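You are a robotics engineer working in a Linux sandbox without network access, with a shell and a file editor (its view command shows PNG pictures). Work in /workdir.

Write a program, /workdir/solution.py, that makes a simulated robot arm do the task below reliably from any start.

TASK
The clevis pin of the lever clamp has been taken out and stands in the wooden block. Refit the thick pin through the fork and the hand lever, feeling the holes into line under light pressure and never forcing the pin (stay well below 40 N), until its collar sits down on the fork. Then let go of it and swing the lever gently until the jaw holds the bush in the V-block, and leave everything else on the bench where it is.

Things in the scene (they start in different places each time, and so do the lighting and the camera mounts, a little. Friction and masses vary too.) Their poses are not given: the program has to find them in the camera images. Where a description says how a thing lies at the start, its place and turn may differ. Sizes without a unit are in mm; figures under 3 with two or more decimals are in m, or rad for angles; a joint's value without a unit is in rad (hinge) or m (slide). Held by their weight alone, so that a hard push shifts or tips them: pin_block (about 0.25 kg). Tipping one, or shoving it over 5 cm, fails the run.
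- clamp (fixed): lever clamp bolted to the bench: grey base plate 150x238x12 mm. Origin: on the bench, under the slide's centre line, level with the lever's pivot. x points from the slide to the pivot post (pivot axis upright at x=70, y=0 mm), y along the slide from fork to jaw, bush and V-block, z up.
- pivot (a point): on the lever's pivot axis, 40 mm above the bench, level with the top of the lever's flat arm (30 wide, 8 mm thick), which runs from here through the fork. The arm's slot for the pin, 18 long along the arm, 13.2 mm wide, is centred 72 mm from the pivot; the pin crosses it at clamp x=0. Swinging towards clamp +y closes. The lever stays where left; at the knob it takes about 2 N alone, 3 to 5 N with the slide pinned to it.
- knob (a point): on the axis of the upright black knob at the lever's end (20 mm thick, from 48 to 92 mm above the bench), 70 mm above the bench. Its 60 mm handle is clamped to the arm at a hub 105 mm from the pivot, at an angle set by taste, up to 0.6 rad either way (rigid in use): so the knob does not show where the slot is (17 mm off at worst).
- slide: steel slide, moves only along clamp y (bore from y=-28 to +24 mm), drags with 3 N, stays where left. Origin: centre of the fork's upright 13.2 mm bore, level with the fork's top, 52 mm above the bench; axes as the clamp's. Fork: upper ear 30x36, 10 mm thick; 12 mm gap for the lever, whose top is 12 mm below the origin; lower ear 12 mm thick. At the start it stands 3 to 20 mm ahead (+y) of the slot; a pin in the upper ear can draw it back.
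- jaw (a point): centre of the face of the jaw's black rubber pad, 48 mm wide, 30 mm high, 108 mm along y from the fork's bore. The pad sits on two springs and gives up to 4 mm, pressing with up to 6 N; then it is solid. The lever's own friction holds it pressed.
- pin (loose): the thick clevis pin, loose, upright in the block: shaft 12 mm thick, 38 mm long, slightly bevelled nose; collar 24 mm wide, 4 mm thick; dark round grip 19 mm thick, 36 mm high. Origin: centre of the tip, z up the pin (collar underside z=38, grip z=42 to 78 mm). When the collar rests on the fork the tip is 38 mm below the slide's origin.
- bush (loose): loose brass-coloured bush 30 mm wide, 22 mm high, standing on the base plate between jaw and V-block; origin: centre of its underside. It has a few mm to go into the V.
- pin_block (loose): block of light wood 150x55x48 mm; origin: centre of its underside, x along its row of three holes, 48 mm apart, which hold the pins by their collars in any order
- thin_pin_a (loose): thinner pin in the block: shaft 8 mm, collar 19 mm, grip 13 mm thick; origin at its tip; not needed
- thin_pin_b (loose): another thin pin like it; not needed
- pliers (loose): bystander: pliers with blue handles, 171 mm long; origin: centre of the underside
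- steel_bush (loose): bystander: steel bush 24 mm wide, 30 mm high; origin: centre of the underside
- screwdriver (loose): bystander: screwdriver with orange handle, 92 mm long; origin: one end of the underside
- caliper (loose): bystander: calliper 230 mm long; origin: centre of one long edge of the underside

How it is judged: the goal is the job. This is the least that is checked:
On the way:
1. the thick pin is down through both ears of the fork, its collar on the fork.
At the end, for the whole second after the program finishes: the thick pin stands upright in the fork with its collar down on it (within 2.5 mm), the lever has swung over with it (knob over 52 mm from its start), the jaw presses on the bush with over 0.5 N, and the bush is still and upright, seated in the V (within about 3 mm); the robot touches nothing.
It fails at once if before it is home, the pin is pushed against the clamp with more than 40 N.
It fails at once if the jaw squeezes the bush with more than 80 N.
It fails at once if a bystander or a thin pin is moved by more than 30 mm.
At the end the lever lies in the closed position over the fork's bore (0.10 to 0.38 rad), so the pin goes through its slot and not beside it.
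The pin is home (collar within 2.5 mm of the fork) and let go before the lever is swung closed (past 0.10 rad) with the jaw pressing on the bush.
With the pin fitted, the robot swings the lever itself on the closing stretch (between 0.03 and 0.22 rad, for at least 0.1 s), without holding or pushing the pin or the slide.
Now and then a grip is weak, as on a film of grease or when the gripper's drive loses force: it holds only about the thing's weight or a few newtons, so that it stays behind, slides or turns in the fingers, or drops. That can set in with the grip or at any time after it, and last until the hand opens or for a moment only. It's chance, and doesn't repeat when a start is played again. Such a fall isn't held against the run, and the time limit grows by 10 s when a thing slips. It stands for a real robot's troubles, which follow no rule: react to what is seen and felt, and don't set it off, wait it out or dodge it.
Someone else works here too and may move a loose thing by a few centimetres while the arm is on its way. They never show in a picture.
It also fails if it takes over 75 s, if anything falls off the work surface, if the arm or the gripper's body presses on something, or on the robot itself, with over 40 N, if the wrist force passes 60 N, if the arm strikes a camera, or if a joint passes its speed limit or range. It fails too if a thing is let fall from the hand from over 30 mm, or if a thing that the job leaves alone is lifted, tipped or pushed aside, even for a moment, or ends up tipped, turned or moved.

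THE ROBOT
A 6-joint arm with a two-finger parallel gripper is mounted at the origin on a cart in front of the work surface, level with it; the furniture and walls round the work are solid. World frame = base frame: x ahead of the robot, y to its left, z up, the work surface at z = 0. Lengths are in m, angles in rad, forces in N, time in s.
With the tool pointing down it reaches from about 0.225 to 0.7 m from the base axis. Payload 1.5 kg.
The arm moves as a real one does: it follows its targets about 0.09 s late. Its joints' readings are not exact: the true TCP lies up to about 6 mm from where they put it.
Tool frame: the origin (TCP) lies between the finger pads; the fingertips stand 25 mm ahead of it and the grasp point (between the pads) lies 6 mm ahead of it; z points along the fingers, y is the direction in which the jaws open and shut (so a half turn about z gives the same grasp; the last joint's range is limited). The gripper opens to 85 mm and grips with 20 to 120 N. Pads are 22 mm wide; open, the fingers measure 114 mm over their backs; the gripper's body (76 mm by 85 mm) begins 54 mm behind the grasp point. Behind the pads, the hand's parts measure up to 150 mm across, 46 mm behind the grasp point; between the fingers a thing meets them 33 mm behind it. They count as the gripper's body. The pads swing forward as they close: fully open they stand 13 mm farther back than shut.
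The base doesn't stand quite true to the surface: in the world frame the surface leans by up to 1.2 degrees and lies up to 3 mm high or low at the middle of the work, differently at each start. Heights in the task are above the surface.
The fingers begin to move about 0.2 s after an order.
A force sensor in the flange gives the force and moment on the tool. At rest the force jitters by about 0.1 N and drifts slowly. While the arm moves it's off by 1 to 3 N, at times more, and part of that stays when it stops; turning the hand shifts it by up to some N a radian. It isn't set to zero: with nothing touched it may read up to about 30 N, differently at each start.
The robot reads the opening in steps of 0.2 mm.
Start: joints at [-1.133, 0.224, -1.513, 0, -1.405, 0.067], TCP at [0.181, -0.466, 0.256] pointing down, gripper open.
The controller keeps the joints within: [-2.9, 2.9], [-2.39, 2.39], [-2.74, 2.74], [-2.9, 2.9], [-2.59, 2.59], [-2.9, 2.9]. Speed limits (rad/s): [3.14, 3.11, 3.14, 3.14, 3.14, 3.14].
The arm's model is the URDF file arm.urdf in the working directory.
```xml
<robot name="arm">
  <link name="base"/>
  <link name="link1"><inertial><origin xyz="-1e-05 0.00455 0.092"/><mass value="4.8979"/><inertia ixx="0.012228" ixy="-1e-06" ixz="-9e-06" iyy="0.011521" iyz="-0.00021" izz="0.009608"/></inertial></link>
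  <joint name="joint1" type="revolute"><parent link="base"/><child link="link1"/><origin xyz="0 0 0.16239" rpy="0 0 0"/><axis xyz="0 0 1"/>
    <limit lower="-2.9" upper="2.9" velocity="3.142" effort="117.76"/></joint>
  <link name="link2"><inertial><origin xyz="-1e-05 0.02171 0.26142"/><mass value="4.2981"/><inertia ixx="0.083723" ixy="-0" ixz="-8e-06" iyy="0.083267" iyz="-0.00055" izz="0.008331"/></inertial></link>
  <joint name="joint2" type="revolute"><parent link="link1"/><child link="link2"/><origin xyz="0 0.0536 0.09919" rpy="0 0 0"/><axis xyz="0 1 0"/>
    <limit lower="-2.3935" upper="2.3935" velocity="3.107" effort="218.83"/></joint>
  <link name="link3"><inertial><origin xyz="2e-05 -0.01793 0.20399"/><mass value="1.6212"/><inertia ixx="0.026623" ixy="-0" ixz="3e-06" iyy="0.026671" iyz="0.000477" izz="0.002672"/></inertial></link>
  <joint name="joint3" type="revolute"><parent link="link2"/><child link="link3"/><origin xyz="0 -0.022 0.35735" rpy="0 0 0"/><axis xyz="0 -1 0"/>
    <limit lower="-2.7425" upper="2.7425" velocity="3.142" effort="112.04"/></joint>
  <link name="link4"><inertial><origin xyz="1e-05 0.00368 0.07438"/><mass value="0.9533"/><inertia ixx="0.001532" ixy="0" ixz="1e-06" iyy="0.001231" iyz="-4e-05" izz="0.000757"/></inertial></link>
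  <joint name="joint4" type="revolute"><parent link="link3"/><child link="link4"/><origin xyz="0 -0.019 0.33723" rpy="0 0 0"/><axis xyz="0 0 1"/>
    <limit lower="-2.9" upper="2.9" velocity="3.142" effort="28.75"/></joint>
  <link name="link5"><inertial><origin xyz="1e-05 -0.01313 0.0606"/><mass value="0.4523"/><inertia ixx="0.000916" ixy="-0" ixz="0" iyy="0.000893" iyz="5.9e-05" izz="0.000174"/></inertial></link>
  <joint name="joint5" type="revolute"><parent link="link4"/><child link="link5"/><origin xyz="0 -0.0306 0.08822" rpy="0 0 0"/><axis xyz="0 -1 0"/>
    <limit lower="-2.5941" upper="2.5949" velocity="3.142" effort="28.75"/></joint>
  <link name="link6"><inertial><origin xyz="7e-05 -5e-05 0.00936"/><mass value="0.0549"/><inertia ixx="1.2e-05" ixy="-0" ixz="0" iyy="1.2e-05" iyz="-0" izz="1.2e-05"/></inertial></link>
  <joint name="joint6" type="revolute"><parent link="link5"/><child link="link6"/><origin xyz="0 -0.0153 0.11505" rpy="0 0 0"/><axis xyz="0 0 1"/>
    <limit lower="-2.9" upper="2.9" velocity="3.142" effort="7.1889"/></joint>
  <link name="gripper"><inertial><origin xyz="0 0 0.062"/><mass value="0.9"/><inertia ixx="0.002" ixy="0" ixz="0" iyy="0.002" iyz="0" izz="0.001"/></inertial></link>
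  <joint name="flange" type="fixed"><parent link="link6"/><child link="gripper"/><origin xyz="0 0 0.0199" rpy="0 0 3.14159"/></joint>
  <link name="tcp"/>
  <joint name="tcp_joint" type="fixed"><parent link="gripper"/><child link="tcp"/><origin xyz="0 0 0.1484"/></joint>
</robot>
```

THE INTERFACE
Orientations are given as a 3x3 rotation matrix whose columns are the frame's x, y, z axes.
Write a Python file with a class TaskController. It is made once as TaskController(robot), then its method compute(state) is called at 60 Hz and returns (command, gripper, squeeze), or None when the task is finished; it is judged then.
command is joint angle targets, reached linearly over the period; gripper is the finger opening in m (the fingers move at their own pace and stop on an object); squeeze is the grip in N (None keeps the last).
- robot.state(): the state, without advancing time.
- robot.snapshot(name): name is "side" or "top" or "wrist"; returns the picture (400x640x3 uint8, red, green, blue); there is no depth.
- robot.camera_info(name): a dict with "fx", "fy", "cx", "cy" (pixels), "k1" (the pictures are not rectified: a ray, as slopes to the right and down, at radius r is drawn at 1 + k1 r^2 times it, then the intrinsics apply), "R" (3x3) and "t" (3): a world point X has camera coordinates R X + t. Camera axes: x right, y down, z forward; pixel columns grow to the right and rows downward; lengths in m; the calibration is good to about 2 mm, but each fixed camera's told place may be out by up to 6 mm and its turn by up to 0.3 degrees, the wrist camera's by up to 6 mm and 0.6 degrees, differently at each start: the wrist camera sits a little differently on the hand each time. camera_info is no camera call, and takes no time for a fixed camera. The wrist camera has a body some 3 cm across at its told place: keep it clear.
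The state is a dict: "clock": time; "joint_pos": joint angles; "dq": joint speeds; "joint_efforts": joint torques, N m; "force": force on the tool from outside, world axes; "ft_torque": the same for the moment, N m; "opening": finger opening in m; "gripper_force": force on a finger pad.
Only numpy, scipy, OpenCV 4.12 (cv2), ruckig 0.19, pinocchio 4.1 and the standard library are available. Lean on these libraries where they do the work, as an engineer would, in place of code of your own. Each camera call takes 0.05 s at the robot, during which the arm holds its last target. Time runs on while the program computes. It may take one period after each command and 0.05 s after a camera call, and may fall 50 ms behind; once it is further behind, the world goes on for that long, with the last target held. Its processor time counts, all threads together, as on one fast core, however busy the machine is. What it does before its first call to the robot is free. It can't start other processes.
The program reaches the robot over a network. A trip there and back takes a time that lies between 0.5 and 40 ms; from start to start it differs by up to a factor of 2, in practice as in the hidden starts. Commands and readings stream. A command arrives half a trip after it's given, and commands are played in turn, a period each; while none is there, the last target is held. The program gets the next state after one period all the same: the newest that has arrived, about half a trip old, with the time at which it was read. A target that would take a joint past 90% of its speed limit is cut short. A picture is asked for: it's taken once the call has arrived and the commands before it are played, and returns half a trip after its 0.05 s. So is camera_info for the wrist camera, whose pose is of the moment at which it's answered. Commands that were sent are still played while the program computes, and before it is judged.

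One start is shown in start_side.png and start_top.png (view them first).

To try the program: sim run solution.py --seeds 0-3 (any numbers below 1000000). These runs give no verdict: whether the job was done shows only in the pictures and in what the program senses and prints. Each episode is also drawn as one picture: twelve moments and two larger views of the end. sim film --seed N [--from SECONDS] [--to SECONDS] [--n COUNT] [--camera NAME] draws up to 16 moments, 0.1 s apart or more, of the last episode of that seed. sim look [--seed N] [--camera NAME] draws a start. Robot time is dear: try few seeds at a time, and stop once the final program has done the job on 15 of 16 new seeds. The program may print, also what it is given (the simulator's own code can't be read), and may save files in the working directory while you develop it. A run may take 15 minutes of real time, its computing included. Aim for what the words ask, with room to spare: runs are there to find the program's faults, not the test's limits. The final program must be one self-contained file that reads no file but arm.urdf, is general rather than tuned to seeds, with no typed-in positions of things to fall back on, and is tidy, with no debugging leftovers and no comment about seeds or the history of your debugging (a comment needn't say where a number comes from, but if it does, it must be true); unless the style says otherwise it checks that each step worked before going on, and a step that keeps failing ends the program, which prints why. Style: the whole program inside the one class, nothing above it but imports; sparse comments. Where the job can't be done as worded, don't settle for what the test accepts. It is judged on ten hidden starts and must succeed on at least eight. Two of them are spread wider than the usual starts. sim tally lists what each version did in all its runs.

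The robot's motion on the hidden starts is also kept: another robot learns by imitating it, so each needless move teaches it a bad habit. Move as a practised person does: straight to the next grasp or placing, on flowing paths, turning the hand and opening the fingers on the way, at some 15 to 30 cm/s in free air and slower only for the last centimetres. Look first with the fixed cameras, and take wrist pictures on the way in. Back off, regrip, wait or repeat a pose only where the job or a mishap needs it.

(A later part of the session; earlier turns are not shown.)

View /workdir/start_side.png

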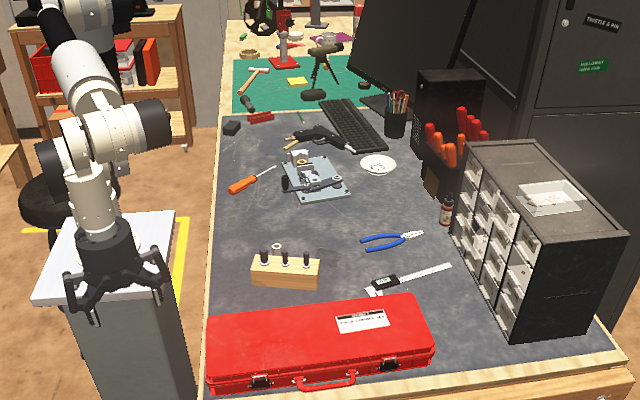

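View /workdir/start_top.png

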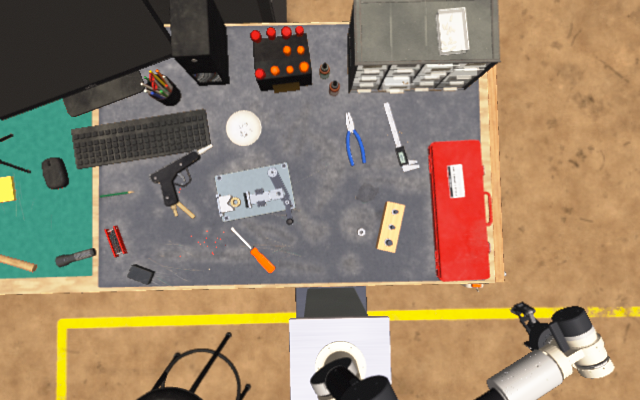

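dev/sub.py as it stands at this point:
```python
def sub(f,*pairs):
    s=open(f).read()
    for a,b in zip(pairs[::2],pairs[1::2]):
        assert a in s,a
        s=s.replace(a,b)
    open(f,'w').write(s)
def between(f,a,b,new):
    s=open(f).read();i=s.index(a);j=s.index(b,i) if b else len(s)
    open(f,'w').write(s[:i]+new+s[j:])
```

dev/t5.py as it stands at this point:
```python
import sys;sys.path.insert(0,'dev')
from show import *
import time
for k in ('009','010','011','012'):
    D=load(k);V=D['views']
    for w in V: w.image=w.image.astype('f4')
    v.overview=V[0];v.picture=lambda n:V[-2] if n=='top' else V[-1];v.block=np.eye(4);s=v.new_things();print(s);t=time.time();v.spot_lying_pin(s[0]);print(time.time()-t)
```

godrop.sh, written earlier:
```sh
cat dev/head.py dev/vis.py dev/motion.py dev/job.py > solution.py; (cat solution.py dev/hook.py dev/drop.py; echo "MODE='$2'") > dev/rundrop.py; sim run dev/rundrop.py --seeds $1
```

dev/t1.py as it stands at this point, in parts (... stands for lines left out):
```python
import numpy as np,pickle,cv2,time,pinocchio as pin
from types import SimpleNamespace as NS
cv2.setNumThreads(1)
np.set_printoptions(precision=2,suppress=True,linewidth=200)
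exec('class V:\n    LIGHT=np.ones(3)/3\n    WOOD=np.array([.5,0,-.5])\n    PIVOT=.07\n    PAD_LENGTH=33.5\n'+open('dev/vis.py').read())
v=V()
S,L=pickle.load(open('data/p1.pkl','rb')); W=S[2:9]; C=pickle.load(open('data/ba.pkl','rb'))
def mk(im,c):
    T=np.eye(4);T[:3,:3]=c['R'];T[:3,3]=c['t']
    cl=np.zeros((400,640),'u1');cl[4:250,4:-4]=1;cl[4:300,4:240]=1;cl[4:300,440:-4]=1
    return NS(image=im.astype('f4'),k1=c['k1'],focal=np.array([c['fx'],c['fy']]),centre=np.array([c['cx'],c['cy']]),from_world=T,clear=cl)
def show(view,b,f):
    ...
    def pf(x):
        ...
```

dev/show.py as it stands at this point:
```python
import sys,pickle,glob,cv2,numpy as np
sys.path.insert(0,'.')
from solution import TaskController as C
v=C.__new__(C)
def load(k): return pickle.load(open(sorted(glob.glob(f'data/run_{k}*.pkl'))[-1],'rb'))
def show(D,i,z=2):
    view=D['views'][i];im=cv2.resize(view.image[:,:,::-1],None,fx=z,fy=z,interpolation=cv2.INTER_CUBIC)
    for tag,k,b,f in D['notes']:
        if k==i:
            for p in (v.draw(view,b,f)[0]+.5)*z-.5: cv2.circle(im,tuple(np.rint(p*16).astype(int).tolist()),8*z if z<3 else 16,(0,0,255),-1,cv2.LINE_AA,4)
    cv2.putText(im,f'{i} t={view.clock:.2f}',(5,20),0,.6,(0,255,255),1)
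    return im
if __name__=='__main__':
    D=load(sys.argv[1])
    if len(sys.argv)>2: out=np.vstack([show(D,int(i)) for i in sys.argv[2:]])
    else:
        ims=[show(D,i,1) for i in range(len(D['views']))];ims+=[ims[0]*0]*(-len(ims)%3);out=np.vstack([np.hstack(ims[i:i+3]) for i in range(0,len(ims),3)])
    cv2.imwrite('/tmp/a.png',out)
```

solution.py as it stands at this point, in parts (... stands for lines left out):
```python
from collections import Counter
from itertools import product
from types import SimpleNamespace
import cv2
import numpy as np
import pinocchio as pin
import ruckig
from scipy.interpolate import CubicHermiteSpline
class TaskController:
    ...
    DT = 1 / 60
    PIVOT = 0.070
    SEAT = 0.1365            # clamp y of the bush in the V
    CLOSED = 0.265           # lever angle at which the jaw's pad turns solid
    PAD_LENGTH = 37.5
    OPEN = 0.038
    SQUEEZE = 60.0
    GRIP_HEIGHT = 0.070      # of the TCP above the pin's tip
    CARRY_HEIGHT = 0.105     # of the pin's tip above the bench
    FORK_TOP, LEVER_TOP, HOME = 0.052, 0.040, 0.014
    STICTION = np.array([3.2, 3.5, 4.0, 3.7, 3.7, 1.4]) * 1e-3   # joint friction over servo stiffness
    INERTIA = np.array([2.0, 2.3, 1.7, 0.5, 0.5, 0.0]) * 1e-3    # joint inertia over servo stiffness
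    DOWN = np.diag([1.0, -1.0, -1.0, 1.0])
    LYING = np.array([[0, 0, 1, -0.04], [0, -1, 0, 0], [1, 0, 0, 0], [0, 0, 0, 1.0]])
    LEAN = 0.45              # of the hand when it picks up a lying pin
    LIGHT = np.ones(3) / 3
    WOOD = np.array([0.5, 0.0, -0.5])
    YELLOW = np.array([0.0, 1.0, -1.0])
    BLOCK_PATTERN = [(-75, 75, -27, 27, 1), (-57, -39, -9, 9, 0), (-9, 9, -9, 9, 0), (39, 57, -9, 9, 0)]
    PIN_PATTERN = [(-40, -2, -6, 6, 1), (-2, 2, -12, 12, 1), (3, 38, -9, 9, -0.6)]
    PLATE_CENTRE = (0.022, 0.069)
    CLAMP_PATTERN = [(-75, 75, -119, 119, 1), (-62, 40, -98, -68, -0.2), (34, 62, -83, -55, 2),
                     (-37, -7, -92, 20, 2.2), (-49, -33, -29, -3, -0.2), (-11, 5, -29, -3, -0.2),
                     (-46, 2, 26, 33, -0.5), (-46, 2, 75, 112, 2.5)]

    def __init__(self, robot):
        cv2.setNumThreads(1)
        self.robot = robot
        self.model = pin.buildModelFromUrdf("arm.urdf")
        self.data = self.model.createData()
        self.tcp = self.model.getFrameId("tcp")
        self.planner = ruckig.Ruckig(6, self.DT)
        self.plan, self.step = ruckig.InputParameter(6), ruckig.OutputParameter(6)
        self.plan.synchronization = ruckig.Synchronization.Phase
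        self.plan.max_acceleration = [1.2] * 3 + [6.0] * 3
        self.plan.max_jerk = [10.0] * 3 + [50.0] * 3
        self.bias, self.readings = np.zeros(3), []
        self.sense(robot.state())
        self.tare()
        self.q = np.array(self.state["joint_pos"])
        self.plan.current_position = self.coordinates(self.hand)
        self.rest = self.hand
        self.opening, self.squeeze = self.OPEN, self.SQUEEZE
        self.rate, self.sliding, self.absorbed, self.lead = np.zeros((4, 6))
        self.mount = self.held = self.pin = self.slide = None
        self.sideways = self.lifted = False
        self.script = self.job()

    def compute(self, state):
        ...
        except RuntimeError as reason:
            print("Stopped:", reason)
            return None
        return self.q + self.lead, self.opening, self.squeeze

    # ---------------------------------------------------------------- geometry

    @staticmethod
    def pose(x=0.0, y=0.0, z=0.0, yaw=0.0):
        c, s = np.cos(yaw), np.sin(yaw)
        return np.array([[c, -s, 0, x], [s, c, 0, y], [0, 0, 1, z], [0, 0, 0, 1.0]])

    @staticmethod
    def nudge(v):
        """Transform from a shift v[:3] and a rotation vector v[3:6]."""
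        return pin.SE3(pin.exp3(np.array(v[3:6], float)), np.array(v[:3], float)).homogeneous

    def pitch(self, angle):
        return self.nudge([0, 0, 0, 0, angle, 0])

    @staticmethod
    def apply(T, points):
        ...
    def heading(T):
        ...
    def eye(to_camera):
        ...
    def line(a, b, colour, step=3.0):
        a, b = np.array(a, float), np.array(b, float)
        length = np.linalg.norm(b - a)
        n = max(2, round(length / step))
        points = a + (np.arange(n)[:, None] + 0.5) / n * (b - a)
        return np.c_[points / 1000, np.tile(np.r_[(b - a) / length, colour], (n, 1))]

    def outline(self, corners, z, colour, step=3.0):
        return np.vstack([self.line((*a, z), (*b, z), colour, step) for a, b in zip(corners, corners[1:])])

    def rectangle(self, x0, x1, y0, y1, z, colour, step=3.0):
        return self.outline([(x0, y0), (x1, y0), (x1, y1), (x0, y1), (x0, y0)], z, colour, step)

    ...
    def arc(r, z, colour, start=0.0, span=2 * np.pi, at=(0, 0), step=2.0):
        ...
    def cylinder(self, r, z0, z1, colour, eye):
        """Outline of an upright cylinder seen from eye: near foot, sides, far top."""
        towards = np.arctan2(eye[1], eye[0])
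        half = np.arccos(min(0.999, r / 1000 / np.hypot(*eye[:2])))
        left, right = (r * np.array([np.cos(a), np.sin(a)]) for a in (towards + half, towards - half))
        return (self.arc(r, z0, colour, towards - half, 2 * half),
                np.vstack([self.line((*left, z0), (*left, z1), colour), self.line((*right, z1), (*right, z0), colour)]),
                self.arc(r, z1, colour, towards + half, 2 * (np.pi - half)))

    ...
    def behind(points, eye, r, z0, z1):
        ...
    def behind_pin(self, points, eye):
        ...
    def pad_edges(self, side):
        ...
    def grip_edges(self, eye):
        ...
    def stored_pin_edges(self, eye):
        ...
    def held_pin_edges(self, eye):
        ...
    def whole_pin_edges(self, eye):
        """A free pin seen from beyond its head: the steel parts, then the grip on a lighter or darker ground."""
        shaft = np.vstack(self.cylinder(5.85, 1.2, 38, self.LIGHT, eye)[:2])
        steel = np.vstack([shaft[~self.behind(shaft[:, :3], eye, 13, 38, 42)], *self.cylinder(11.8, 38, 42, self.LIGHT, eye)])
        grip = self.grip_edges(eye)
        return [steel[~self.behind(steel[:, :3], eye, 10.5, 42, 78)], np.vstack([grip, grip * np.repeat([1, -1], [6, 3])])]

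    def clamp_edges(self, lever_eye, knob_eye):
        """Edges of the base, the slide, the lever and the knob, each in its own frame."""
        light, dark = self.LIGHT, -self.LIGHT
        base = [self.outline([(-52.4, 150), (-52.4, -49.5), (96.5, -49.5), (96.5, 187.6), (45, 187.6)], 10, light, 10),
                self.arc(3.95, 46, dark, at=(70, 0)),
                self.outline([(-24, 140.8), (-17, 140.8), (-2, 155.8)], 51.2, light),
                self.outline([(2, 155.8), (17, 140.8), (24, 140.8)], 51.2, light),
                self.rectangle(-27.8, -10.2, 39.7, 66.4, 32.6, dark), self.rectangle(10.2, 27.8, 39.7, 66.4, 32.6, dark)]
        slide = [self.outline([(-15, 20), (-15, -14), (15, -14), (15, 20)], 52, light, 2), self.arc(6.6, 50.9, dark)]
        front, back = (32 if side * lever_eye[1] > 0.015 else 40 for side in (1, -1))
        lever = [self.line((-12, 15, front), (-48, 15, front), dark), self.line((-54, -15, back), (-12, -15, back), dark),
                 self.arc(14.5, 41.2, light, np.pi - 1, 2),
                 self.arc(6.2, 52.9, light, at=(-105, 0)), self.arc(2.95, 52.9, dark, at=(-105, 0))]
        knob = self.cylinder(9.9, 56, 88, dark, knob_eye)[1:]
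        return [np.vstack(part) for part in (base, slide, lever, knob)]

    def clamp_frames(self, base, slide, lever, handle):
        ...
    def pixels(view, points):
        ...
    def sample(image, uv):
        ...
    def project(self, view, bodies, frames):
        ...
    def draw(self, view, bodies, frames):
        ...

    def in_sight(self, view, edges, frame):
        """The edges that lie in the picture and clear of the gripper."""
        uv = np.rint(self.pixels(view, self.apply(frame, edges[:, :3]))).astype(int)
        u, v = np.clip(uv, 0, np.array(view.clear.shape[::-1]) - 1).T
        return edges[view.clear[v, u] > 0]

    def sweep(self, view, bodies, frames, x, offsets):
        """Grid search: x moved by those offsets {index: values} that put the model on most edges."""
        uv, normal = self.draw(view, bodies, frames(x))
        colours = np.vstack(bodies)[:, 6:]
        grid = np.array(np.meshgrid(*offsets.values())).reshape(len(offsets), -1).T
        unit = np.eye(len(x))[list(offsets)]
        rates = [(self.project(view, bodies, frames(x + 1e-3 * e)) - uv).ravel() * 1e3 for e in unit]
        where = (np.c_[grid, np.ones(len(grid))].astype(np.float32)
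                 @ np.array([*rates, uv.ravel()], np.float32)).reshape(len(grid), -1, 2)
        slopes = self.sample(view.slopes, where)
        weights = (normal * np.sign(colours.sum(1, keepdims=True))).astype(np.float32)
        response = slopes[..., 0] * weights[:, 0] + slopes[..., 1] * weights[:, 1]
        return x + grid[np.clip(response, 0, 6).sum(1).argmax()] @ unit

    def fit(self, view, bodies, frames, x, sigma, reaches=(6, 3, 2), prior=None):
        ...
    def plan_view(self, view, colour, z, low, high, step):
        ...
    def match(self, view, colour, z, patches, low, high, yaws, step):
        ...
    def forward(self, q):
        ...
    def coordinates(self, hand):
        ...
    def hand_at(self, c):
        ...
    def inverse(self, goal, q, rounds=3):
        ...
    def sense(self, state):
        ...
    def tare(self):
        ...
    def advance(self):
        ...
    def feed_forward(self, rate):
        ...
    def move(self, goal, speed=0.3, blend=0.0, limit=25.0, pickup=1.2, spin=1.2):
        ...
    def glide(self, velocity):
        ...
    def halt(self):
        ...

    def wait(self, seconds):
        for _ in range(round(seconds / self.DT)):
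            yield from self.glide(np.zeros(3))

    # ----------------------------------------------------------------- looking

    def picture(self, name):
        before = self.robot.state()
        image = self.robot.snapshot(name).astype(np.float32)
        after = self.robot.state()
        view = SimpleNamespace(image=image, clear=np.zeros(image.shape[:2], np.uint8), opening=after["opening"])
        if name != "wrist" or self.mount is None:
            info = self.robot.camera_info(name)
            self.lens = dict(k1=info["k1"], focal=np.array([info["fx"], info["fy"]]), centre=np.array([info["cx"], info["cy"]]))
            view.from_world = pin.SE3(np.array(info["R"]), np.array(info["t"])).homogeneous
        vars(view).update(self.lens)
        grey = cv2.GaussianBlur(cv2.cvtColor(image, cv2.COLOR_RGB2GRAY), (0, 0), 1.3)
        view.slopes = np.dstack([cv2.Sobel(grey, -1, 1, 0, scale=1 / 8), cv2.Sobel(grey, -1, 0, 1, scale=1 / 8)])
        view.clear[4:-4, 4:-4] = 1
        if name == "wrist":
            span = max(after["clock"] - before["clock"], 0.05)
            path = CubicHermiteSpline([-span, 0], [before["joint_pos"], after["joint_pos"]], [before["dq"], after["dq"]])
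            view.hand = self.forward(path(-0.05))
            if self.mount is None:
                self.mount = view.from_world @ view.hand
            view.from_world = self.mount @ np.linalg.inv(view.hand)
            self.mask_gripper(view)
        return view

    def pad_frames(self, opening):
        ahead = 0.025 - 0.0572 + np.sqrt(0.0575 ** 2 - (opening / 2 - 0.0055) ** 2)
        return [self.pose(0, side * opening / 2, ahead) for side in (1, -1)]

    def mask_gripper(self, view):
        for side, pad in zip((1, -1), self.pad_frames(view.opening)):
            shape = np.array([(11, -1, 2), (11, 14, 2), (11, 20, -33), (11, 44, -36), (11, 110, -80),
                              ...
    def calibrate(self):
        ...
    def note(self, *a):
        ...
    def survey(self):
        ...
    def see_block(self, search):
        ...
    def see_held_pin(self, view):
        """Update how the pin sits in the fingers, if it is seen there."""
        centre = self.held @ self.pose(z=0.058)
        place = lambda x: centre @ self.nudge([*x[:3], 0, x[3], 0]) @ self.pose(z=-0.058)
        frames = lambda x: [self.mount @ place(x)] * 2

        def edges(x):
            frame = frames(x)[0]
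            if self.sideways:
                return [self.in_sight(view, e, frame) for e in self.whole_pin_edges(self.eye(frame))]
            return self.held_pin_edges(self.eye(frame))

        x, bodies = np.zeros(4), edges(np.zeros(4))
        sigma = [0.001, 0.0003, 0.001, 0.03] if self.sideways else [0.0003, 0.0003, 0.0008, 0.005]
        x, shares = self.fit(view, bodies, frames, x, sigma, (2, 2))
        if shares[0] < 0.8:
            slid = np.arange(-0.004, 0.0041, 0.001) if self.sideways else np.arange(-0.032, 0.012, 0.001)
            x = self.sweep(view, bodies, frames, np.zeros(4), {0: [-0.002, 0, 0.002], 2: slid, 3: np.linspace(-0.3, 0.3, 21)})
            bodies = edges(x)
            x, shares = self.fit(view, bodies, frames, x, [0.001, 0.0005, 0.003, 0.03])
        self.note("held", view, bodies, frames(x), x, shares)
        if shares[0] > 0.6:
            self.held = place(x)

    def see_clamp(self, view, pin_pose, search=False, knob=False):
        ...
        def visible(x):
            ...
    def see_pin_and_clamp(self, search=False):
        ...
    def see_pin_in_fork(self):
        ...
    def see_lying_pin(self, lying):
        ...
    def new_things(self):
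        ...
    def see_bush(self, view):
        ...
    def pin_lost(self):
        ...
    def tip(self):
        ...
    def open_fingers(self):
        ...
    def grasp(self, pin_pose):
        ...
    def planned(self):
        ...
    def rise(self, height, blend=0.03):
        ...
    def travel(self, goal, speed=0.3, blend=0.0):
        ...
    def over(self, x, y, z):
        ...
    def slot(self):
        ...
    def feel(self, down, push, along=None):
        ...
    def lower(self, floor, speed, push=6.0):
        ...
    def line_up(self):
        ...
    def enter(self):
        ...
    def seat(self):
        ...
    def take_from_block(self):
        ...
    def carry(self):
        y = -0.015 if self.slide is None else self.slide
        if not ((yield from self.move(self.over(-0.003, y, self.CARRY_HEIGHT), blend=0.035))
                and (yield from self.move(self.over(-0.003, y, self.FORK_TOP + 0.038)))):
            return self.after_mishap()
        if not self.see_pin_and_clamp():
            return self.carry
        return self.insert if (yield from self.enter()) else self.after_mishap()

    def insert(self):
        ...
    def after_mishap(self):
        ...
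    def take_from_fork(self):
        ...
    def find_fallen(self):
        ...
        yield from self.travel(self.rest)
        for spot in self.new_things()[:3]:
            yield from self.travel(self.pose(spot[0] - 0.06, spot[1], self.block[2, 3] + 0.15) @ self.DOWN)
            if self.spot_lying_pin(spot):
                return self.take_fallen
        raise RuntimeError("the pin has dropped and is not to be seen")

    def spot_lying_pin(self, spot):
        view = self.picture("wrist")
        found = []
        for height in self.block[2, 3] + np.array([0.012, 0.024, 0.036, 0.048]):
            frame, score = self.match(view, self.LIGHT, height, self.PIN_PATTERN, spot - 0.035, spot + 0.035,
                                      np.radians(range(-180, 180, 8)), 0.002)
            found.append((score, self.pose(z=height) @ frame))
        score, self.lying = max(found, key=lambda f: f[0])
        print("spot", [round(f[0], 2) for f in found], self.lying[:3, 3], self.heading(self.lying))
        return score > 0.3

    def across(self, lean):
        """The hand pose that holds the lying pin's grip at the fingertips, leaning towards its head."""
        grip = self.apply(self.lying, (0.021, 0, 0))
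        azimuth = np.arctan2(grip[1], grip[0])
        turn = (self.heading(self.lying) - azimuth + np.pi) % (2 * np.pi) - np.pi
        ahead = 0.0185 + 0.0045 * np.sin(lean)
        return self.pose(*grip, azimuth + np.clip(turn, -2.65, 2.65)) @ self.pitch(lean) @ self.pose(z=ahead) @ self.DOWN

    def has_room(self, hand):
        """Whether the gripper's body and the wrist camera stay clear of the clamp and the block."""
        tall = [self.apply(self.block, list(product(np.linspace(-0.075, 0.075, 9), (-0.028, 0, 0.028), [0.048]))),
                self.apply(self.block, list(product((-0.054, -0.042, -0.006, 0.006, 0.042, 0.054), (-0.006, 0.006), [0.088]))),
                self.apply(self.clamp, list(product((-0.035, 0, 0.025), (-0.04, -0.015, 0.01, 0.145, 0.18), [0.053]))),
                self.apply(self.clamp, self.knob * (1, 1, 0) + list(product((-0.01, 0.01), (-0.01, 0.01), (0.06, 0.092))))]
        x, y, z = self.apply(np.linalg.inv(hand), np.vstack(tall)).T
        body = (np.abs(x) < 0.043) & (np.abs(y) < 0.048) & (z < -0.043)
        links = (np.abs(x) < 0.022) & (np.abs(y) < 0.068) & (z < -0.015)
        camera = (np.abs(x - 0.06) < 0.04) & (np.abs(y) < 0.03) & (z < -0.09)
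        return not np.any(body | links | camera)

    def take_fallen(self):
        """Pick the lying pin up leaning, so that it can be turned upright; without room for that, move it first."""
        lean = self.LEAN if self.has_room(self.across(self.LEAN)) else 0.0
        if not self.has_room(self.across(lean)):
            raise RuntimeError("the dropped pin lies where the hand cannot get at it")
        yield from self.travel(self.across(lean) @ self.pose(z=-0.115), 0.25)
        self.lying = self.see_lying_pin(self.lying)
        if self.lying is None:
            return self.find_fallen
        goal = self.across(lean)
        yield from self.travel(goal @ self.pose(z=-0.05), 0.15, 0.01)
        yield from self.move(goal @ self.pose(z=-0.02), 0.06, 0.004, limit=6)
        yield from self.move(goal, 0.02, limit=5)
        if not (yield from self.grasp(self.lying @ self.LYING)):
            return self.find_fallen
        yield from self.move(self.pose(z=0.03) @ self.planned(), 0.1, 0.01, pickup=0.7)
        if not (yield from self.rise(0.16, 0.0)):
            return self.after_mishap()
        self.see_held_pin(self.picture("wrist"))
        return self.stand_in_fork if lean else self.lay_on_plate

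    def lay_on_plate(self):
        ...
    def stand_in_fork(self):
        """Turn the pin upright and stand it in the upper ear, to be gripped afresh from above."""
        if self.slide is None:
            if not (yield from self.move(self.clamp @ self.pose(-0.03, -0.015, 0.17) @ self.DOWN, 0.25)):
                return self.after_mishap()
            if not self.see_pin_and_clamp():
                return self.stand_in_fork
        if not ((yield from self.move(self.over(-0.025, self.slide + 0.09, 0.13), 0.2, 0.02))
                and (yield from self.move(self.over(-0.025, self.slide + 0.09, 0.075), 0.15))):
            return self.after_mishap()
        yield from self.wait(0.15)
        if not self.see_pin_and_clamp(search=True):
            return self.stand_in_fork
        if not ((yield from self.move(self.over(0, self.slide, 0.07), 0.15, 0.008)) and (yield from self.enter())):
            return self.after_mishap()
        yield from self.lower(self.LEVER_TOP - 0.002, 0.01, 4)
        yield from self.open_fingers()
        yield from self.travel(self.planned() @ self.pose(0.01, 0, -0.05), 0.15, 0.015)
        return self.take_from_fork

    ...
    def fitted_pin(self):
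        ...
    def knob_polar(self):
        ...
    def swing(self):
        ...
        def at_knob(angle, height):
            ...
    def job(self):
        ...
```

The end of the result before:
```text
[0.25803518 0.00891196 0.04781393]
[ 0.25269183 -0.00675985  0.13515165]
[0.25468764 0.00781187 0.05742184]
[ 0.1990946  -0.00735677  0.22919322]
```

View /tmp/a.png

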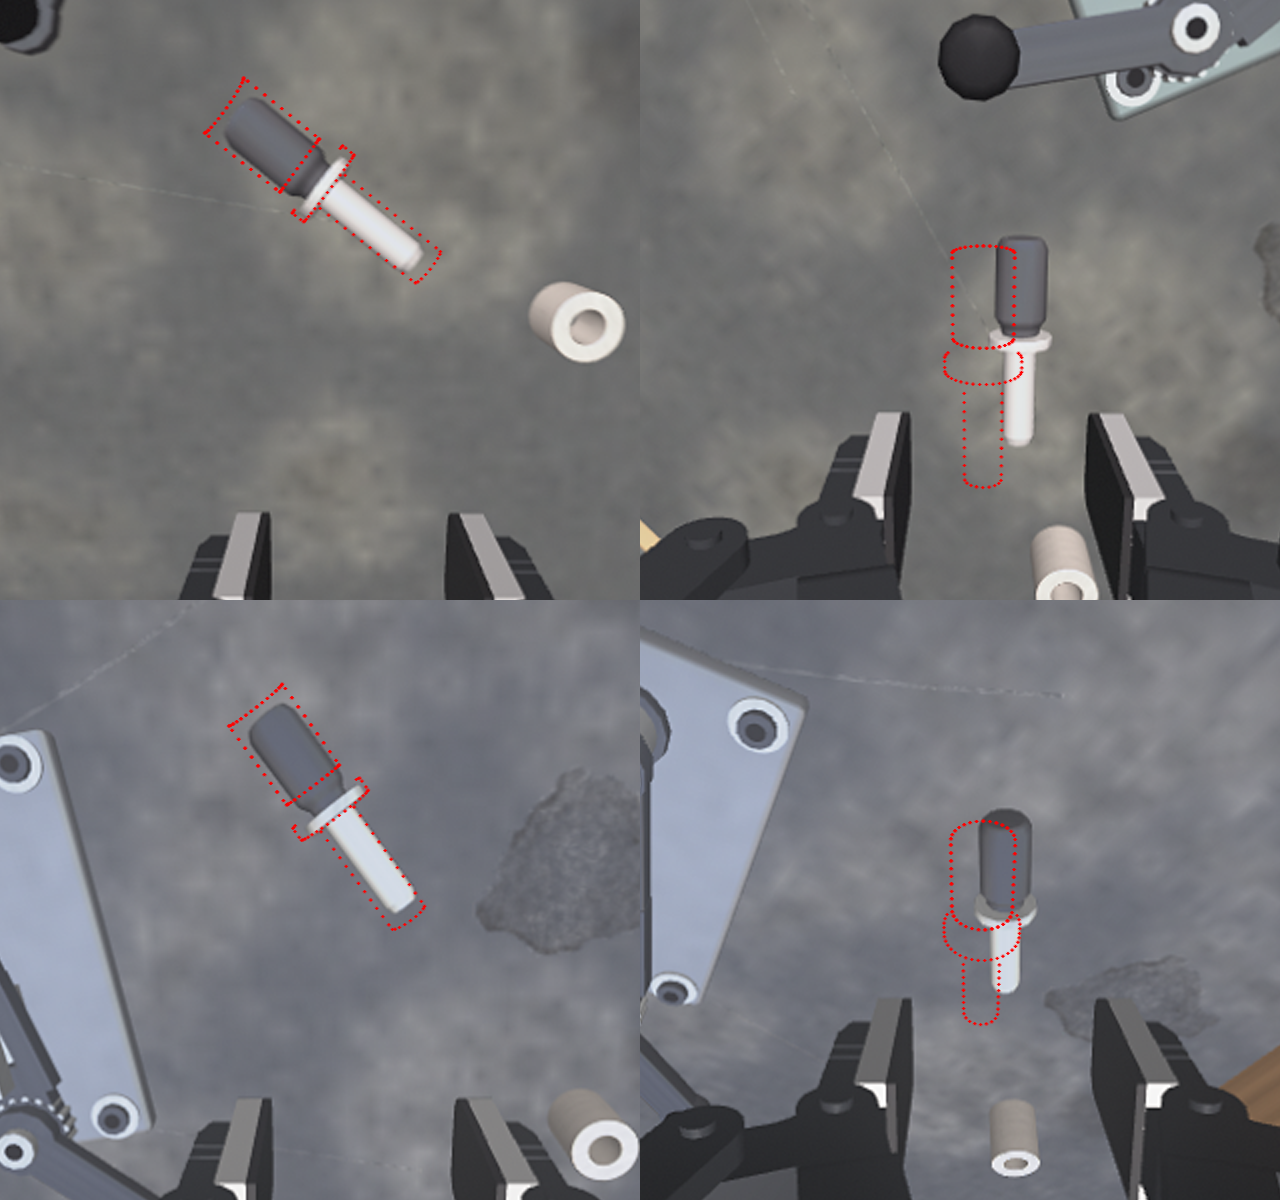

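```bash
cd /workdir; python3 - <<'E'
import sys;sys.path.insert(0,'dev')
from sub import *
between('dev/job.py',"    def picture","    def pad_frames",'''    def picture(self, name):
        before = self.robot.state()
        image = self.robot.snapshot(name).astype(np.float32)
        after = self.robot.state()
        if name not in self.cameras:
            self.cameras[name] = self.robot.camera_info(name)
        info = self.cameras[name]
        grey = cv2.GaussianBlur(cv2.cvtColor(image, cv2.COLOR_RGB2GRAY), (0, 0), 1.3)
        view = SimpleNamespace(
            image=image, opening=after["opening"], clear=np.zeros(grey.shape, np.uint8),
            slopes=np.dstack([cv2.Sobel(grey, -1, 1, 0, scale=1 / 8), cv2.Sobel(grey, -1, 0, 1, scale=1 / 8)]),
            k1=info["k1"], focal=np.array([info["fx"], info["fy"]]), centre=np.array([info["cx"], info["cy"]]),
            from_world=pin.SE3(np.array(info["R"]), np.array(info["t"])).homogeneous)
        view.clear[4:-4, 4:-4] = 1
        if name == "wrist":
            span = max(after["clock"] - before["clock"], self.EXPOSURE)
            path = CubicHermiteSpline([-span, 0], [before["joint_pos"], after["joint_pos"]], [before["dq"], after["dq"]])
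            view.hand = self.forward(path(-self.EXPOSURE))
            if self.mount is None:
                self.mount = view.from_world @ view.hand
            view.from_world = self.mount @ np.linalg.inv(view.hand)
            self.mask_gripper(view)
        return view

''')
sub('dev/head.py',"    PIVOT =","    EXPOSURE = 0.05\n    PIVOT =","        self.sideways =","        self.cameras = {}\n        self.sideways =")
between('dev/job.py',"    def spot_lying_pin","    def across",'''    def spot_lying_pin(self, spot):
        """Search the wrist picture for the pin's outline round that spot, at any heading and height."""
        view = self.picture("wrist")
        steel = self.outline([(-2, 6), (-39.5, 6), (-39.5, -6), (-2, -6), (-2, -12), (2, -12), (2, 12), (-2, 12), (-2, 6)],
                             0, self.LIGHT)
        grip = self.outline([(8, -9.3), (37.5, -9.3), (37.5, 9.3), (8, 9.3)], 0, self.LIGHT)
        bodies = [steel, grip, grip * np.repeat([1, -1], [6, 3])]
        frames = lambda x: [view.from_world @ self.pose(*x)] * 3
        span, found = np.linspace(-0.024, 0.024, 31), []
        for height, yaw in product((0.012, 0.042), np.radians(range(-180, 180, 5))):
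            x = np.r_[spot, self.block[2, 3] + height, yaw]
            found.append(self.best_offset(view, bodies, frames, x, {0: span, 1: span}))
        fits = [self.fit(view, bodies, frames, x, [0.002, 0.002, 0.01, 0.05], (3, 2, 2))
                for _, x in sorted(found, key=lambda f: -f[0])[:5]]
        x, shares = max(fits, key=lambda f: sum(f[1]))
        self.note("spot", view, bodies, frames(x), x, shares)
        self.lying = self.pose(*x)
        return sum(shares) > 0.9

''')
sub('dev/vis.py','''    def sweep(self, view, bodies, frames, x, offsets):
        """Grid search: x moved by those offsets {index: values} that put the model on most edges."""''','''    def best_offset(self, view, bodies, frames, x, offsets):
        """Grid search over offsets {index: values} of x: the best edge score and the x that gives it."""''',
'''        return x + grid[np.clip(response, 0, 6).sum(1).argmax()] @ unit
''','''        scores = np.clip(response, 0, 6).sum(1)
        return scores.max(), x + grid[scores.argmax()] @ unit

    def sweep(self, *search):
        return self.best_offset(*search)[1]
''')
sub('dev/head.py',"    PIN_PATTERN = [(-40, -2, -6, 6, 1), (-2, 2, -12, 12, 1), (3, 38, -9, 9, -0.6)]\n","")
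E
cat dev/head.py dev/vis.py dev/motion.py dev/job.py > solution.py
cat >> dev/show.py <<'E'
def revive(D):
    for w in D['views']:
        w.image=w.image.astype('f4');g=cv2.GaussianBlur(cv2.cvtColor(w.image,cv2.COLOR_RGB2GRAY),(0,0),1.3);w.slopes=np.dstack([cv2.Sobel(g,-1,1,0,scale=1/8),cv2.Sobel(g,-1,0,1,scale=1/8)])
        if w.name=='wrist':
            for a in ('k1','focal','centre'): setattr(w,a,getattr(D['views'][1],a))
            w.clear[:]=0;w.clear[4:-4,4:-4]=1;v.mount=w.mount;v.mask_gripper(w)
    D['old']=D['notes'];D['notes']=[]
    def note(tag,view,b,f,x,q):
        print(' ',tag,(np.array(x)*1e3).round(1),np.round(q,2));D['notes'].append((tag,[w is view for w in D['views']].index(True),b,f))
    v.note=note
def bury(D):
    for w in D['views']: w.image=w.image.astype('u1')
E
cat > dev/t5.py <<'E'
import sys;sys.path.insert(0,'dev')
from show import *
import time
R=[]
for k in ('009','012','013','014','015','016'):
    D=load(k);revive(D);V=D['views'];j=[i for i,w in enumerate(V) if w.name=='top'][1];cur=[j+1]
    v.overview=V[0];v.picture=lambda n:V[j] if n=='top' else V[cur[0]];v.block=np.linalg.inv(V[3].from_world)@[n for n in D['old'] if n[1]==3][0][3][0];s=v.new_things();print(k,s,v.block[2,3]);t=time.time();v.spot_lying_pin(s[0]);print(time.time()-t)
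    if k>'013': cur[0]+=1;L=v.see_lying_pin(v.lying);print(L is not None and L[:3,3])
    bury(D);R.append(np.vstack([show(D,j+1,2)[:400,440:860],show(D,cur[0],2)[250:650,440:860]]))
cv2.imwrite('/tmp/a.png',np.vstack([np.hstack(R[:3])[:400],np.hstack(R[3:])]))
E
python3 dev/t5.py
```

View /tmp/a.png

```text
009 [array([ 0.53104, -0.05424])] 0.002002460331442024
  spot [ 543.7  -36.7    8.  1318.2] [0.91 0.38 0.46]
0.5220868587493896
012 [array([ 0.54916327, -0.01365306])] 0.003548892061412956
  spot [552.6 -12.6  12.1 255.7] [0.89 0.   0.81]
0.4034397602081299
013 [array([0.44815748, 0.1194252 ])] 0.0019682688757102496
  spot [459.4 120.4   8.2 -68.5] [0.95 0.46 0.62]
0.4302499294281006
014 [array([ 0.42741429, -0.04122143])] 0.0010889320152966953
  spot [444.6 -36.5   3.3 896.6] [1.   0.   0.81]
0.40244507789611816
  lying [-1.2 -1.4  6.4 -6.8  8. ] [0.81 0.5 ]
[ 0.44484612 -0.03827389  0.00964397]
015 [array([ 0.57218182, -0.01058442])] 0.003548892061412956
  spot [576.4  -9.5   7.3 654.2] [0.91 0.   0.77]
0.3244781494140625
  lying [-1.   1.   3.1 64.   1.4] [0.85 0.4 ]
[ 0.575014   -0.00927381  0.01045645]
016 [array([0.50617308, 0.17607692])] 0.0020697982072481746
  spot [  515.8   187.1    28.2 -1788.4] [0.75 0.38 0.42]
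0.30508899688720703
  lying [-2.000e-01  9.000e-01  1.390e+01  2.654e+02 -3.300e+00] [0.53 0.28]
[0.51674448 0.18712234 0.04208488]
```

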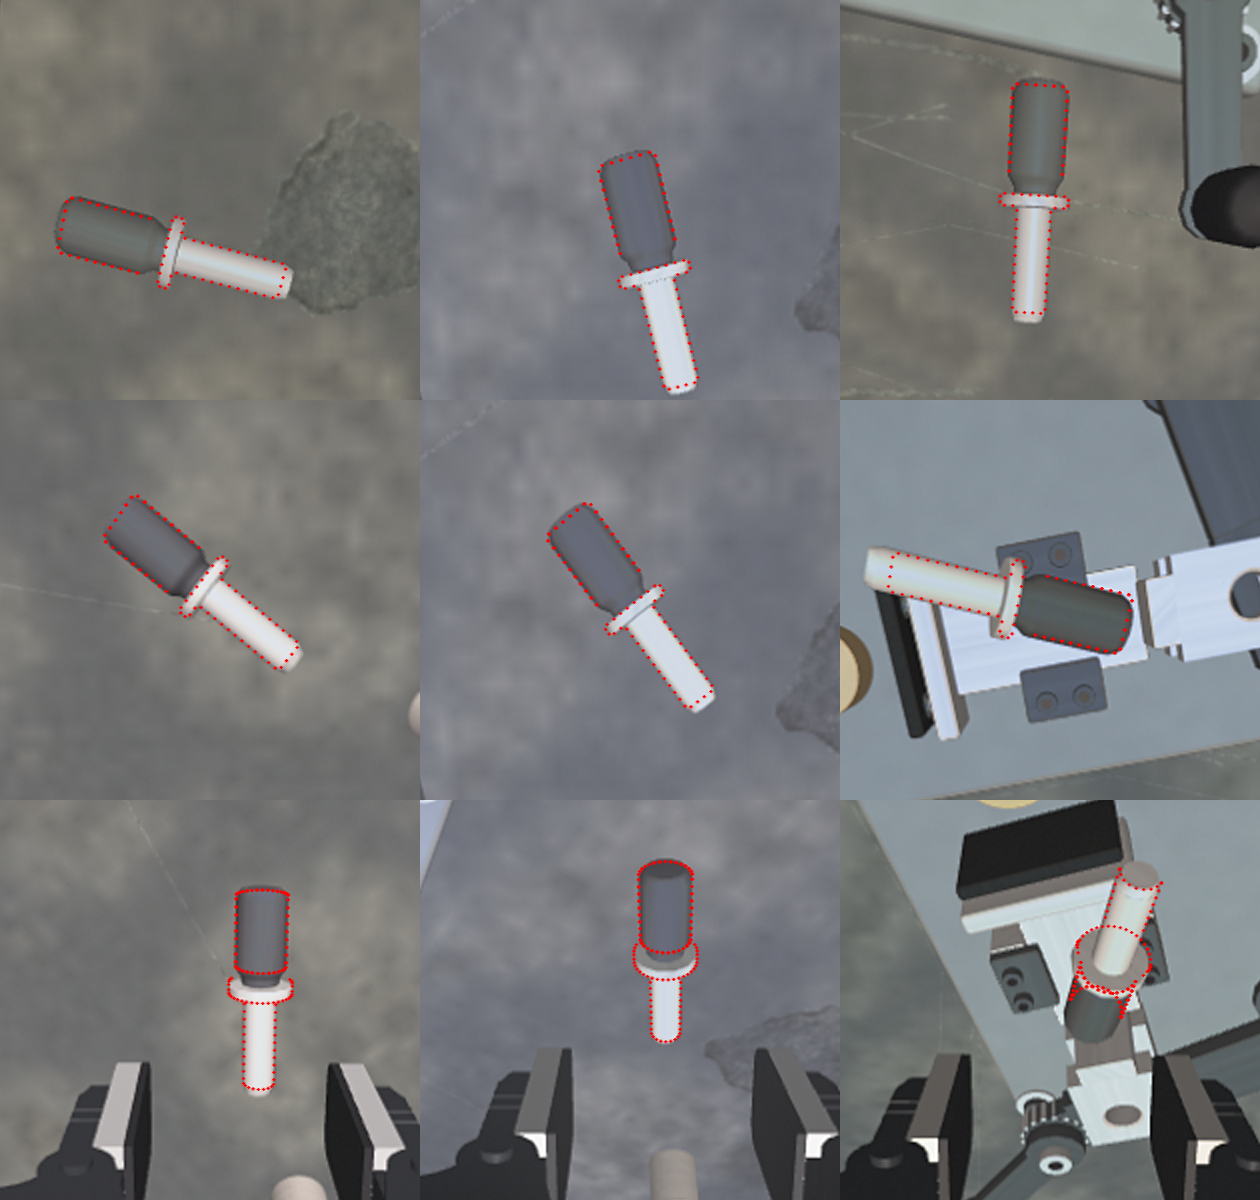

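```bash
cd /workdir; cat > dev/t7.py <<'E'
import sys;sys.path.insert(0,'dev')
from show import *
np.set_printoptions(precision=2,suppress=True,linewidth=200)
for k,L in (('014',(.4448,-.0383,.0116,.9)),('015',(.575,-.0093,.012,.655))):
  D=load(k);revive(D);V=D['views'];j=[i for i,w in enumerate(V) if w.name=='top'][1]+2
  for w in (V[j],V[j+3]):
    P=v.pose(*L)@v.pitch(.05);F=w.from_world@P@v.LYING;eye=v.eye(F)
    sf,ss,_=v.cylinder(5.85,2,30,v.LIGHT,eye);tip=v.arc(4.9,0,v.LIGHT,-.9,1.8,step=.7);cf=v.arc(11.8,38,v.LIGHT,-1.5,3,step=1);gs=v.cylinder(9.25,50,74,-v.LIGHT,eye)[1];gt=v.arc(7.5,78,-v.LIGHT,np.pi-1,2,step=.8)
    S=lambda s:np.diag([1+s,1+s,1,1])
    def fr(x):
        B=w.from_world@P@v.nudge([*x[:3],0,0,x[3]])@v.LYING
        return [B@S(x[4]/.00585),B,B@S(x[5]/.0118),B@S(x[6]/.00925),B]
    x,q=v.fit(w,[ss,tip,cf,gs,gt],fr,np.zeros(7),[.003,.003,.005,.03,.001,.001,.001],(4,3,2,2));print(k,x*1e3,np.round(q,2))
E
python3 dev/t7.py
```

```text
014 [-0.64  0.04 -1.33 -0.03 -0.32 -1.38  0.24] [1.   1.   0.91 1.   1.  ]
014 [-0.77  0.1  -1.49 -1.6  -0.34 -1.29  0.23] [1.   1.   0.94 1.   1.  ]
015 [ 0.12  0.03 -0.53  2.15 -0.41 -0.82  0.02] [1.   1.   0.77 1.   1.  ]
015 [-0.13  0.12 -0.86 -1.59 -0.35 -0.78 -0.  ] [1.   1.   0.74 1.   1.  ]
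```

```bash
cd /workdir; python3 - <<'E'
import sys;sys.path.insert(0,'dev')
from sub import *
between('dev/vis.py',"        shaft = np.vstack(self.cylinder(5.85","    def clamp_edges",'''        towards = np.arctan2(eye[1], eye[0])
        shaft = np.vstack([self.arc(4.9, 0, self.LIGHT, towards - 0.9, 1.8, step=1), self.cylinder(5.5, 2, 36, self.LIGHT, eye)[1]])
        steel = np.vstack([shaft[~self.behind(shaft[:, :3], eye, 13, 38, 42)], self.cylinder(11, 38, 42, self.LIGHT, eye)[0]])
        grip = np.vstack([self.cylinder(9.35, 50, 74, self.LIGHT, eye)[1], self.arc(7.5, 78, self.LIGHT, towards + 2.1, 2.1, step=1.5)])
        return [steel[~self.behind(steel[:, :3], eye, 10.5, 42, 78)], np.vstack([grip, self.inverted(grip)])]

''')
sub('dev/vis.py',"    def outline(","    @staticmethod\n    def inverted(edges):\n        return edges * np.repeat([1, -1], [6, 3])\n\n    def outline(")
between('dev/job.py',"        steel = self.outline([(-2, 6)","        frames = lambda x: [view.from_world @ self.pose(*x)]",'''        half = [(2, 11.6), (-2, 11.6), (-2, 5.6), (-40, 5.6)]
        steel = self.outline(half + [(x, -y) for x, y in half[::-1]] + half[:1], 0, self.LIGHT)
        grip = self.outline([(8, -9.3), (38, -9.3), (38, 9.3), (8, 9.3)], 0, self.LIGHT)
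        bodies = [steel, grip, self.inverted(grip)]
''')
sub('dev/job.py',"        self.lying = self.pose(*x)\n","        self.lying = self.pose(*x) @ self.pitch(0.06)\n",
"        yield from self.move(goal, 0.02, limit=5)\n","""        if not (yield from self.move(goal, 0.015, limit=4)):
            yield from self.move(self.pose(z=0.002) @ self.hand, 0.02)
""","[0.001, 0.0003, 0.001, 0.03] if","[0.0015, 0.0003, 0.001, 0.03] if",
"(np.abs(x) < 0.022) & (np.abs(y) < 0.068) & (z < -0.015)","(np.abs(x) < 0.022) & (np.abs(y) < 0.06) & (z < -0.015)",
"        if not self.see_pin_and_clamp():\n            return self.carry\n","        if not self.see_pin_and_clamp():\n            return self.carry\n")
E
cat dev/head.py dev/vis.py dev/motion.py dev/job.py > solution.py; python3 dev/t5.py | grep -v "^0\.";  sh dev/godrop.sh 9 carry | grep -v "block \[\|survey\|calib";sh dev/godrop.sh 11 carry | grep -v "block \[\|survey\|calib"
```

```text
009 [array([ 0.53104, -0.05424])] 0.002002460331442024
  spot [ 544.7  -37.4   19.9 1307.2] [0.98 0.   0.81]
012 [array([ 0.54916327, -0.01365306])] 0.003548892061412956
  spot [553.2 -12.4  18.1 254.9] [0.91 0.   0.85]
013 [array([0.44815748, 0.1194252 ])] 0.0019682688757102496
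  spot [459.4 120.3  20.2 -74.3] [0.93 0.   0.85]
014 [array([ 0.42741429, -0.04122143])] 0.0010889320152966953
  spot [444.7 -36.3   5.  899.7] [1.   0.   0.69]
  lying [-2.5 -1.3  4.8 15.8 -1.3] [0.96 0.5 ]
[ 0.44437323 -0.03881896  0.00997486]
015 [array([ 0.57218182, -0.01058442])] 0.003548892061412956
  spot [576.5  -9.4  14.5 655.3] [0.89 0.   0.85]
  lying [-1.3  1.  -3.6 -6.3  1.9] [0.9 0.5]
[ 0.57472092 -0.00951803  0.01097268]
016 [array([0.50617308, 0.17607692])] 0.0020697982072481746
  spot [  515.5   187.     38.8 -1801.2] [0.76 0.04 0.81]
  lying [  0.2  -0.6   8.3 139.4 -20.2] [0.89 0.31]
[0.51480423 0.18652614 0.04703712]
seed 9: stopped at 52.83 s: the program stopped with an error, or used up its computing time (52.83 s, 0.87 s of it while the program computed)
  peaks (forces smoothed over 0.04 s; joint_speed as a share of its limit): {'wrist_N': 12.83, 'joint_speed': 0.58}
  printed:
    Traceback (most recent call last):
      File "/workdir/dev/rundrop.py", line 1014, in compute
        r = super().compute(st)
      File "/workdir/dev/rundrop.py", line 1001, in compute
        r = super().compute(st)
      File "/workdir/dev/rundrop.py", line 67, in compute
        next(self.script)
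        ~~~~^^^^^^^^^^^^^
      File "/workdir/dev/rundrop.py", line 985, in job
        step = yield from step()
               ^^^^^^^^^^^^^^^^^
      File "/workdir/dev/rundrop.py", line 917, in stand_in_fork
        if not self.see_pin_and_clamp(search=True):
               ~~~~~~~~~~~~~~~~~~~~~~^^^^^^^^^^^^^
      File "/workdir/dev/rundrop.py", line 556, in see_pin_and_clamp
        return self.see_clamp(view, view.hand @ self.held, search)
               ~~~~~~~~~~~~~~^^^^^^^^^^^^^^^^^^^^^^^^^^^^^^^^^^^^^
      File "/workdir/dev/rundrop.py", line 540, in see_clamp
        x = self.sweep(view, [part], lambda x: frames(x)[k:], x, {5 + k: spans[k - 1]})
      File "/workdir/dev/rundrop.py", line 247, in sweep
        return self.best_offset(*search)[1]
               ~~~~~~~~~~~~~~~~^^^^^^^^^
      File "/workdir/dev/rundrop.py", line 240, in best_offset
        slopes = self.sample(view.slopes, where)
      File "/workdir/dev/rundrop.py", line 213, in sample
        return cv2.remap(image, uv.astype(np.float32), None, cv2.INTER_LINEAR, borderMode=cv2.BORDER_REPLICATE)
               ~~~~~~~~~^^^^^^^^^^^^^^^^^^^^^^^^^^^^^^^^^^^^^^^^^^^^^^^^^^^^^^^^^^^^^^^^^^^^^^^^^^^^^^^^^^^^^^^
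    cv2.error: OpenCV(4.12.0) /io/opencv/modules/imgproc/src/imgwarp.cpp:1703: error: (-215:Assertion failed) !_map1.empty() in function 'remap'
    
    STEP take_from_block 0.0
    STEP carry 4.15
    DROP carry 0.49 4.9667
    The pin slipped out at 5.7 s
    STEP find_fallen 5.65
      10.96 spot [ 532.    26.4   16.6 1592.8] [0.89 0.   0.85]
    STEP take_fallen 10.9583
      12.84 lying [-0.5  0.7 -3.9  6.6 -6.5] [0.93 0.5 ]
      17.34 held [  -2.2   -0.    -0.4 -134.4] [0.53 0.5 ]
    STEP lay_on_plate 17.3417
      23.73 spot [  543.1   247.7    24.5 -1423.5] [0.85 0.   0.85]
    STEP take_fallen 23.7333
      24.86 lying [ -1.1   0.5  -4.3 113.5 -14.7] [0.77 0.5 ]
      29.59 held [  -2.4   -0.1    1.6 -172.9] [0.7 0.5]
    STEP stand_in_fork 29.5917
      31.32 held [ -2.1   0.1   2.4 -16.4] [0.81 0.5 ]
      31.32 clamp [   1.4   -1.3   -2.     0.5   -3.6    9.6   -5.4 -172.1    0. ] [0.99 0.99 1.  ]
      33.80 held [ 5.3 -0.5 -6.  42.6] [0.67 0.5 ]
      33.80 clamp [  -3.9    0.7   -3.9   -7.2   11.    14.1   -5.4 -167.4 -569.2] [0.86 0.83 1.  ]
    STEP take_from_fork 36.5833
      38.27 clamp [   3.9   -0.6    3.9    7.8  -10.1  -13.4   -5.3 -171.2 -569.2] [0.92 1.   1.  ]
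      38.27 fork [ 13.6 195.5  -0.8   0.3   0.3] 0.19
      38.27 fork [ 30.   76.1 118.9   0.3   0.3] 0.17
      38.27 fork [ 40.6  41.1 128.    0.6   0.7] 0.26
    STEP find_fallen 38.2667
      43.27 spot [  495.4    40.2    13.6 -1894.3] [0.8  0.   0.85]
    STEP take_fallen 43.275
      45.42 lying [ 1.9  0.5  1.  47.8 -8.4] [0.9 0.5]
      49.87 held [ -2.1  -0.3   1.2 -19.1] [0.87 0.5 ]
    STEP stand_in_fork 49.8667
      52.75 held [ 6.4 -0.8 -5.9 85. ] [0.38 0.2 ]
seed 9 drawn, picture: /workdir/pics/film_20_9.png
1 run
seed 11: stopped at 31.34 s: the program stopped with an error, or used up its computing time (31.34 s, 0.32 s of it while the program computed)
  peaks (forces smoothed over 0.04 s; joint_speed as a share of its limit): {'wrist_N': 10.07, 'joint_speed': 0.4}
  printed:
    Traceback (most recent call last):
      File "/workdir/dev/rundrop.py", line 1014, in compute
        r = super().compute(st)
      File "/workdir/dev/rundrop.py", line 1001, in compute
        r = super().compute(st)
      File "/workdir/dev/rundrop.py", line 67, in compute
        next(self.script)
        ~~~~^^^^^^^^^^^^^
      File "/workdir/dev/rundrop.py", line 985, in job
        step = yield from step()
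               ^^^^^^^^^^^^^^^^^
      File "/workdir/dev/rundrop.py", line 917, in stand_in_fork
        if not self.see_pin_and_clamp(search=True):
               ~~~~~~~~~~~~~~~~~~~~~~^^^^^^^^^^^^^
      File "/workdir/dev/rundrop.py", line 556, in see_pin_and_clamp
        return self.see_clamp(view, view.hand @ self.held, search)
               ~~~~~~~~~~~~~~^^^^^^^^^^^^^^^^^^^^^^^^^^^^^^^^^^^^^
      File "/workdir/dev/rundrop.py", line 540, in see_clamp
        x = self.sweep(view, [part], lambda x: frames(x)[k:], x, {5 + k: spans[k - 1]})
      File "/workdir/dev/rundrop.py", line 247, in sweep
        return self.best_offset(*search)[1]
               ~~~~~~~~~~~~~~~~^^^^^^^^^
      File "/workdir/dev/rundrop.py", line 240, in best_offset
        slopes = self.sample(view.slopes, where)
      File "/workdir/dev/rundrop.py", line 213, in sample
        return cv2.remap(image, uv.astype(np.float32), None, cv2.INTER_LINEAR, borderMode=cv2.BORDER_REPLICATE)
               ~~~~~~~~~^^^^^^^^^^^^^^^^^^^^^^^^^^^^^^^^^^^^^^^^^^^^^^^^^^^^^^^^^^^^^^^^^^^^^^^^^^^^^^^^^^^^^^^
    cv2.error: OpenCV(4.12.0) /io/opencv/modules/imgproc/src/imgwarp.cpp:1703: error: (-215:Assertion failed) !_map1.empty() in function 'remap'
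    
    STEP take_from_block 0.0
    STEP carry 4.0667
    DROP carry 0.62 4.85
      5.27 held [ -2.7   0.4 -10.8 179.9] [0.43 0.23]
      5.27 clamp [  13.4    2.7   -2.6    4.9  -18.4    5.2   -4.3 -291.7    0. ] [0.97 0.94 0.97]
    The pin slipped out at 5.7 s
    STEP take_from_fork 5.6667
      6.42 clamp [  -0.3    0.4    1.1    0.2   -0.8    2.7   -4.4 -290.5  491.7] [0.93 1.   0.97]
      6.42 fork [ 13.7 180.   64.1   0.4   0.7] 0.19
      6.42 fork [ 29.9  94.1 223.2   0.1  -0.2] 0.3
      6.42 fork [ 40.1  22.8 124.1  -0.    0.4] 0.26
    STEP find_fallen 6.4167
      10.97 spot [445.1 -36.    5.3 900.3] [0.98 0.   0.69]
    STEP take_fallen 10.9667
      12.28 lying [-3.  -1.2  4.   8.6  2.2] [0.96 0.5 ]
      16.75 held [ 0.4  0.3 -1.3 10.2] [1.  0.5]
    STEP lay_on_plate 16.75
      22.95 spot [  673.7   131.2    18.1 -1859.7] [0.8  0.12 0.77]
    STEP take_fallen 22.95
      24.07 lying [ 1.7  1.1  4.8  3.1 -6.1] [0.93 0.5 ]
      28.48 held [-1.6 -0.1  1.5 -9. ] [0.7 0.5]
    STEP stand_in_fork 28.4833
      31.26 held [ 0.2 -0.6 -0.6 -5. ] [0.89 0.55]
seed 11 drawn, picture: /workdir/pics/film_21_11.png
1 run
```

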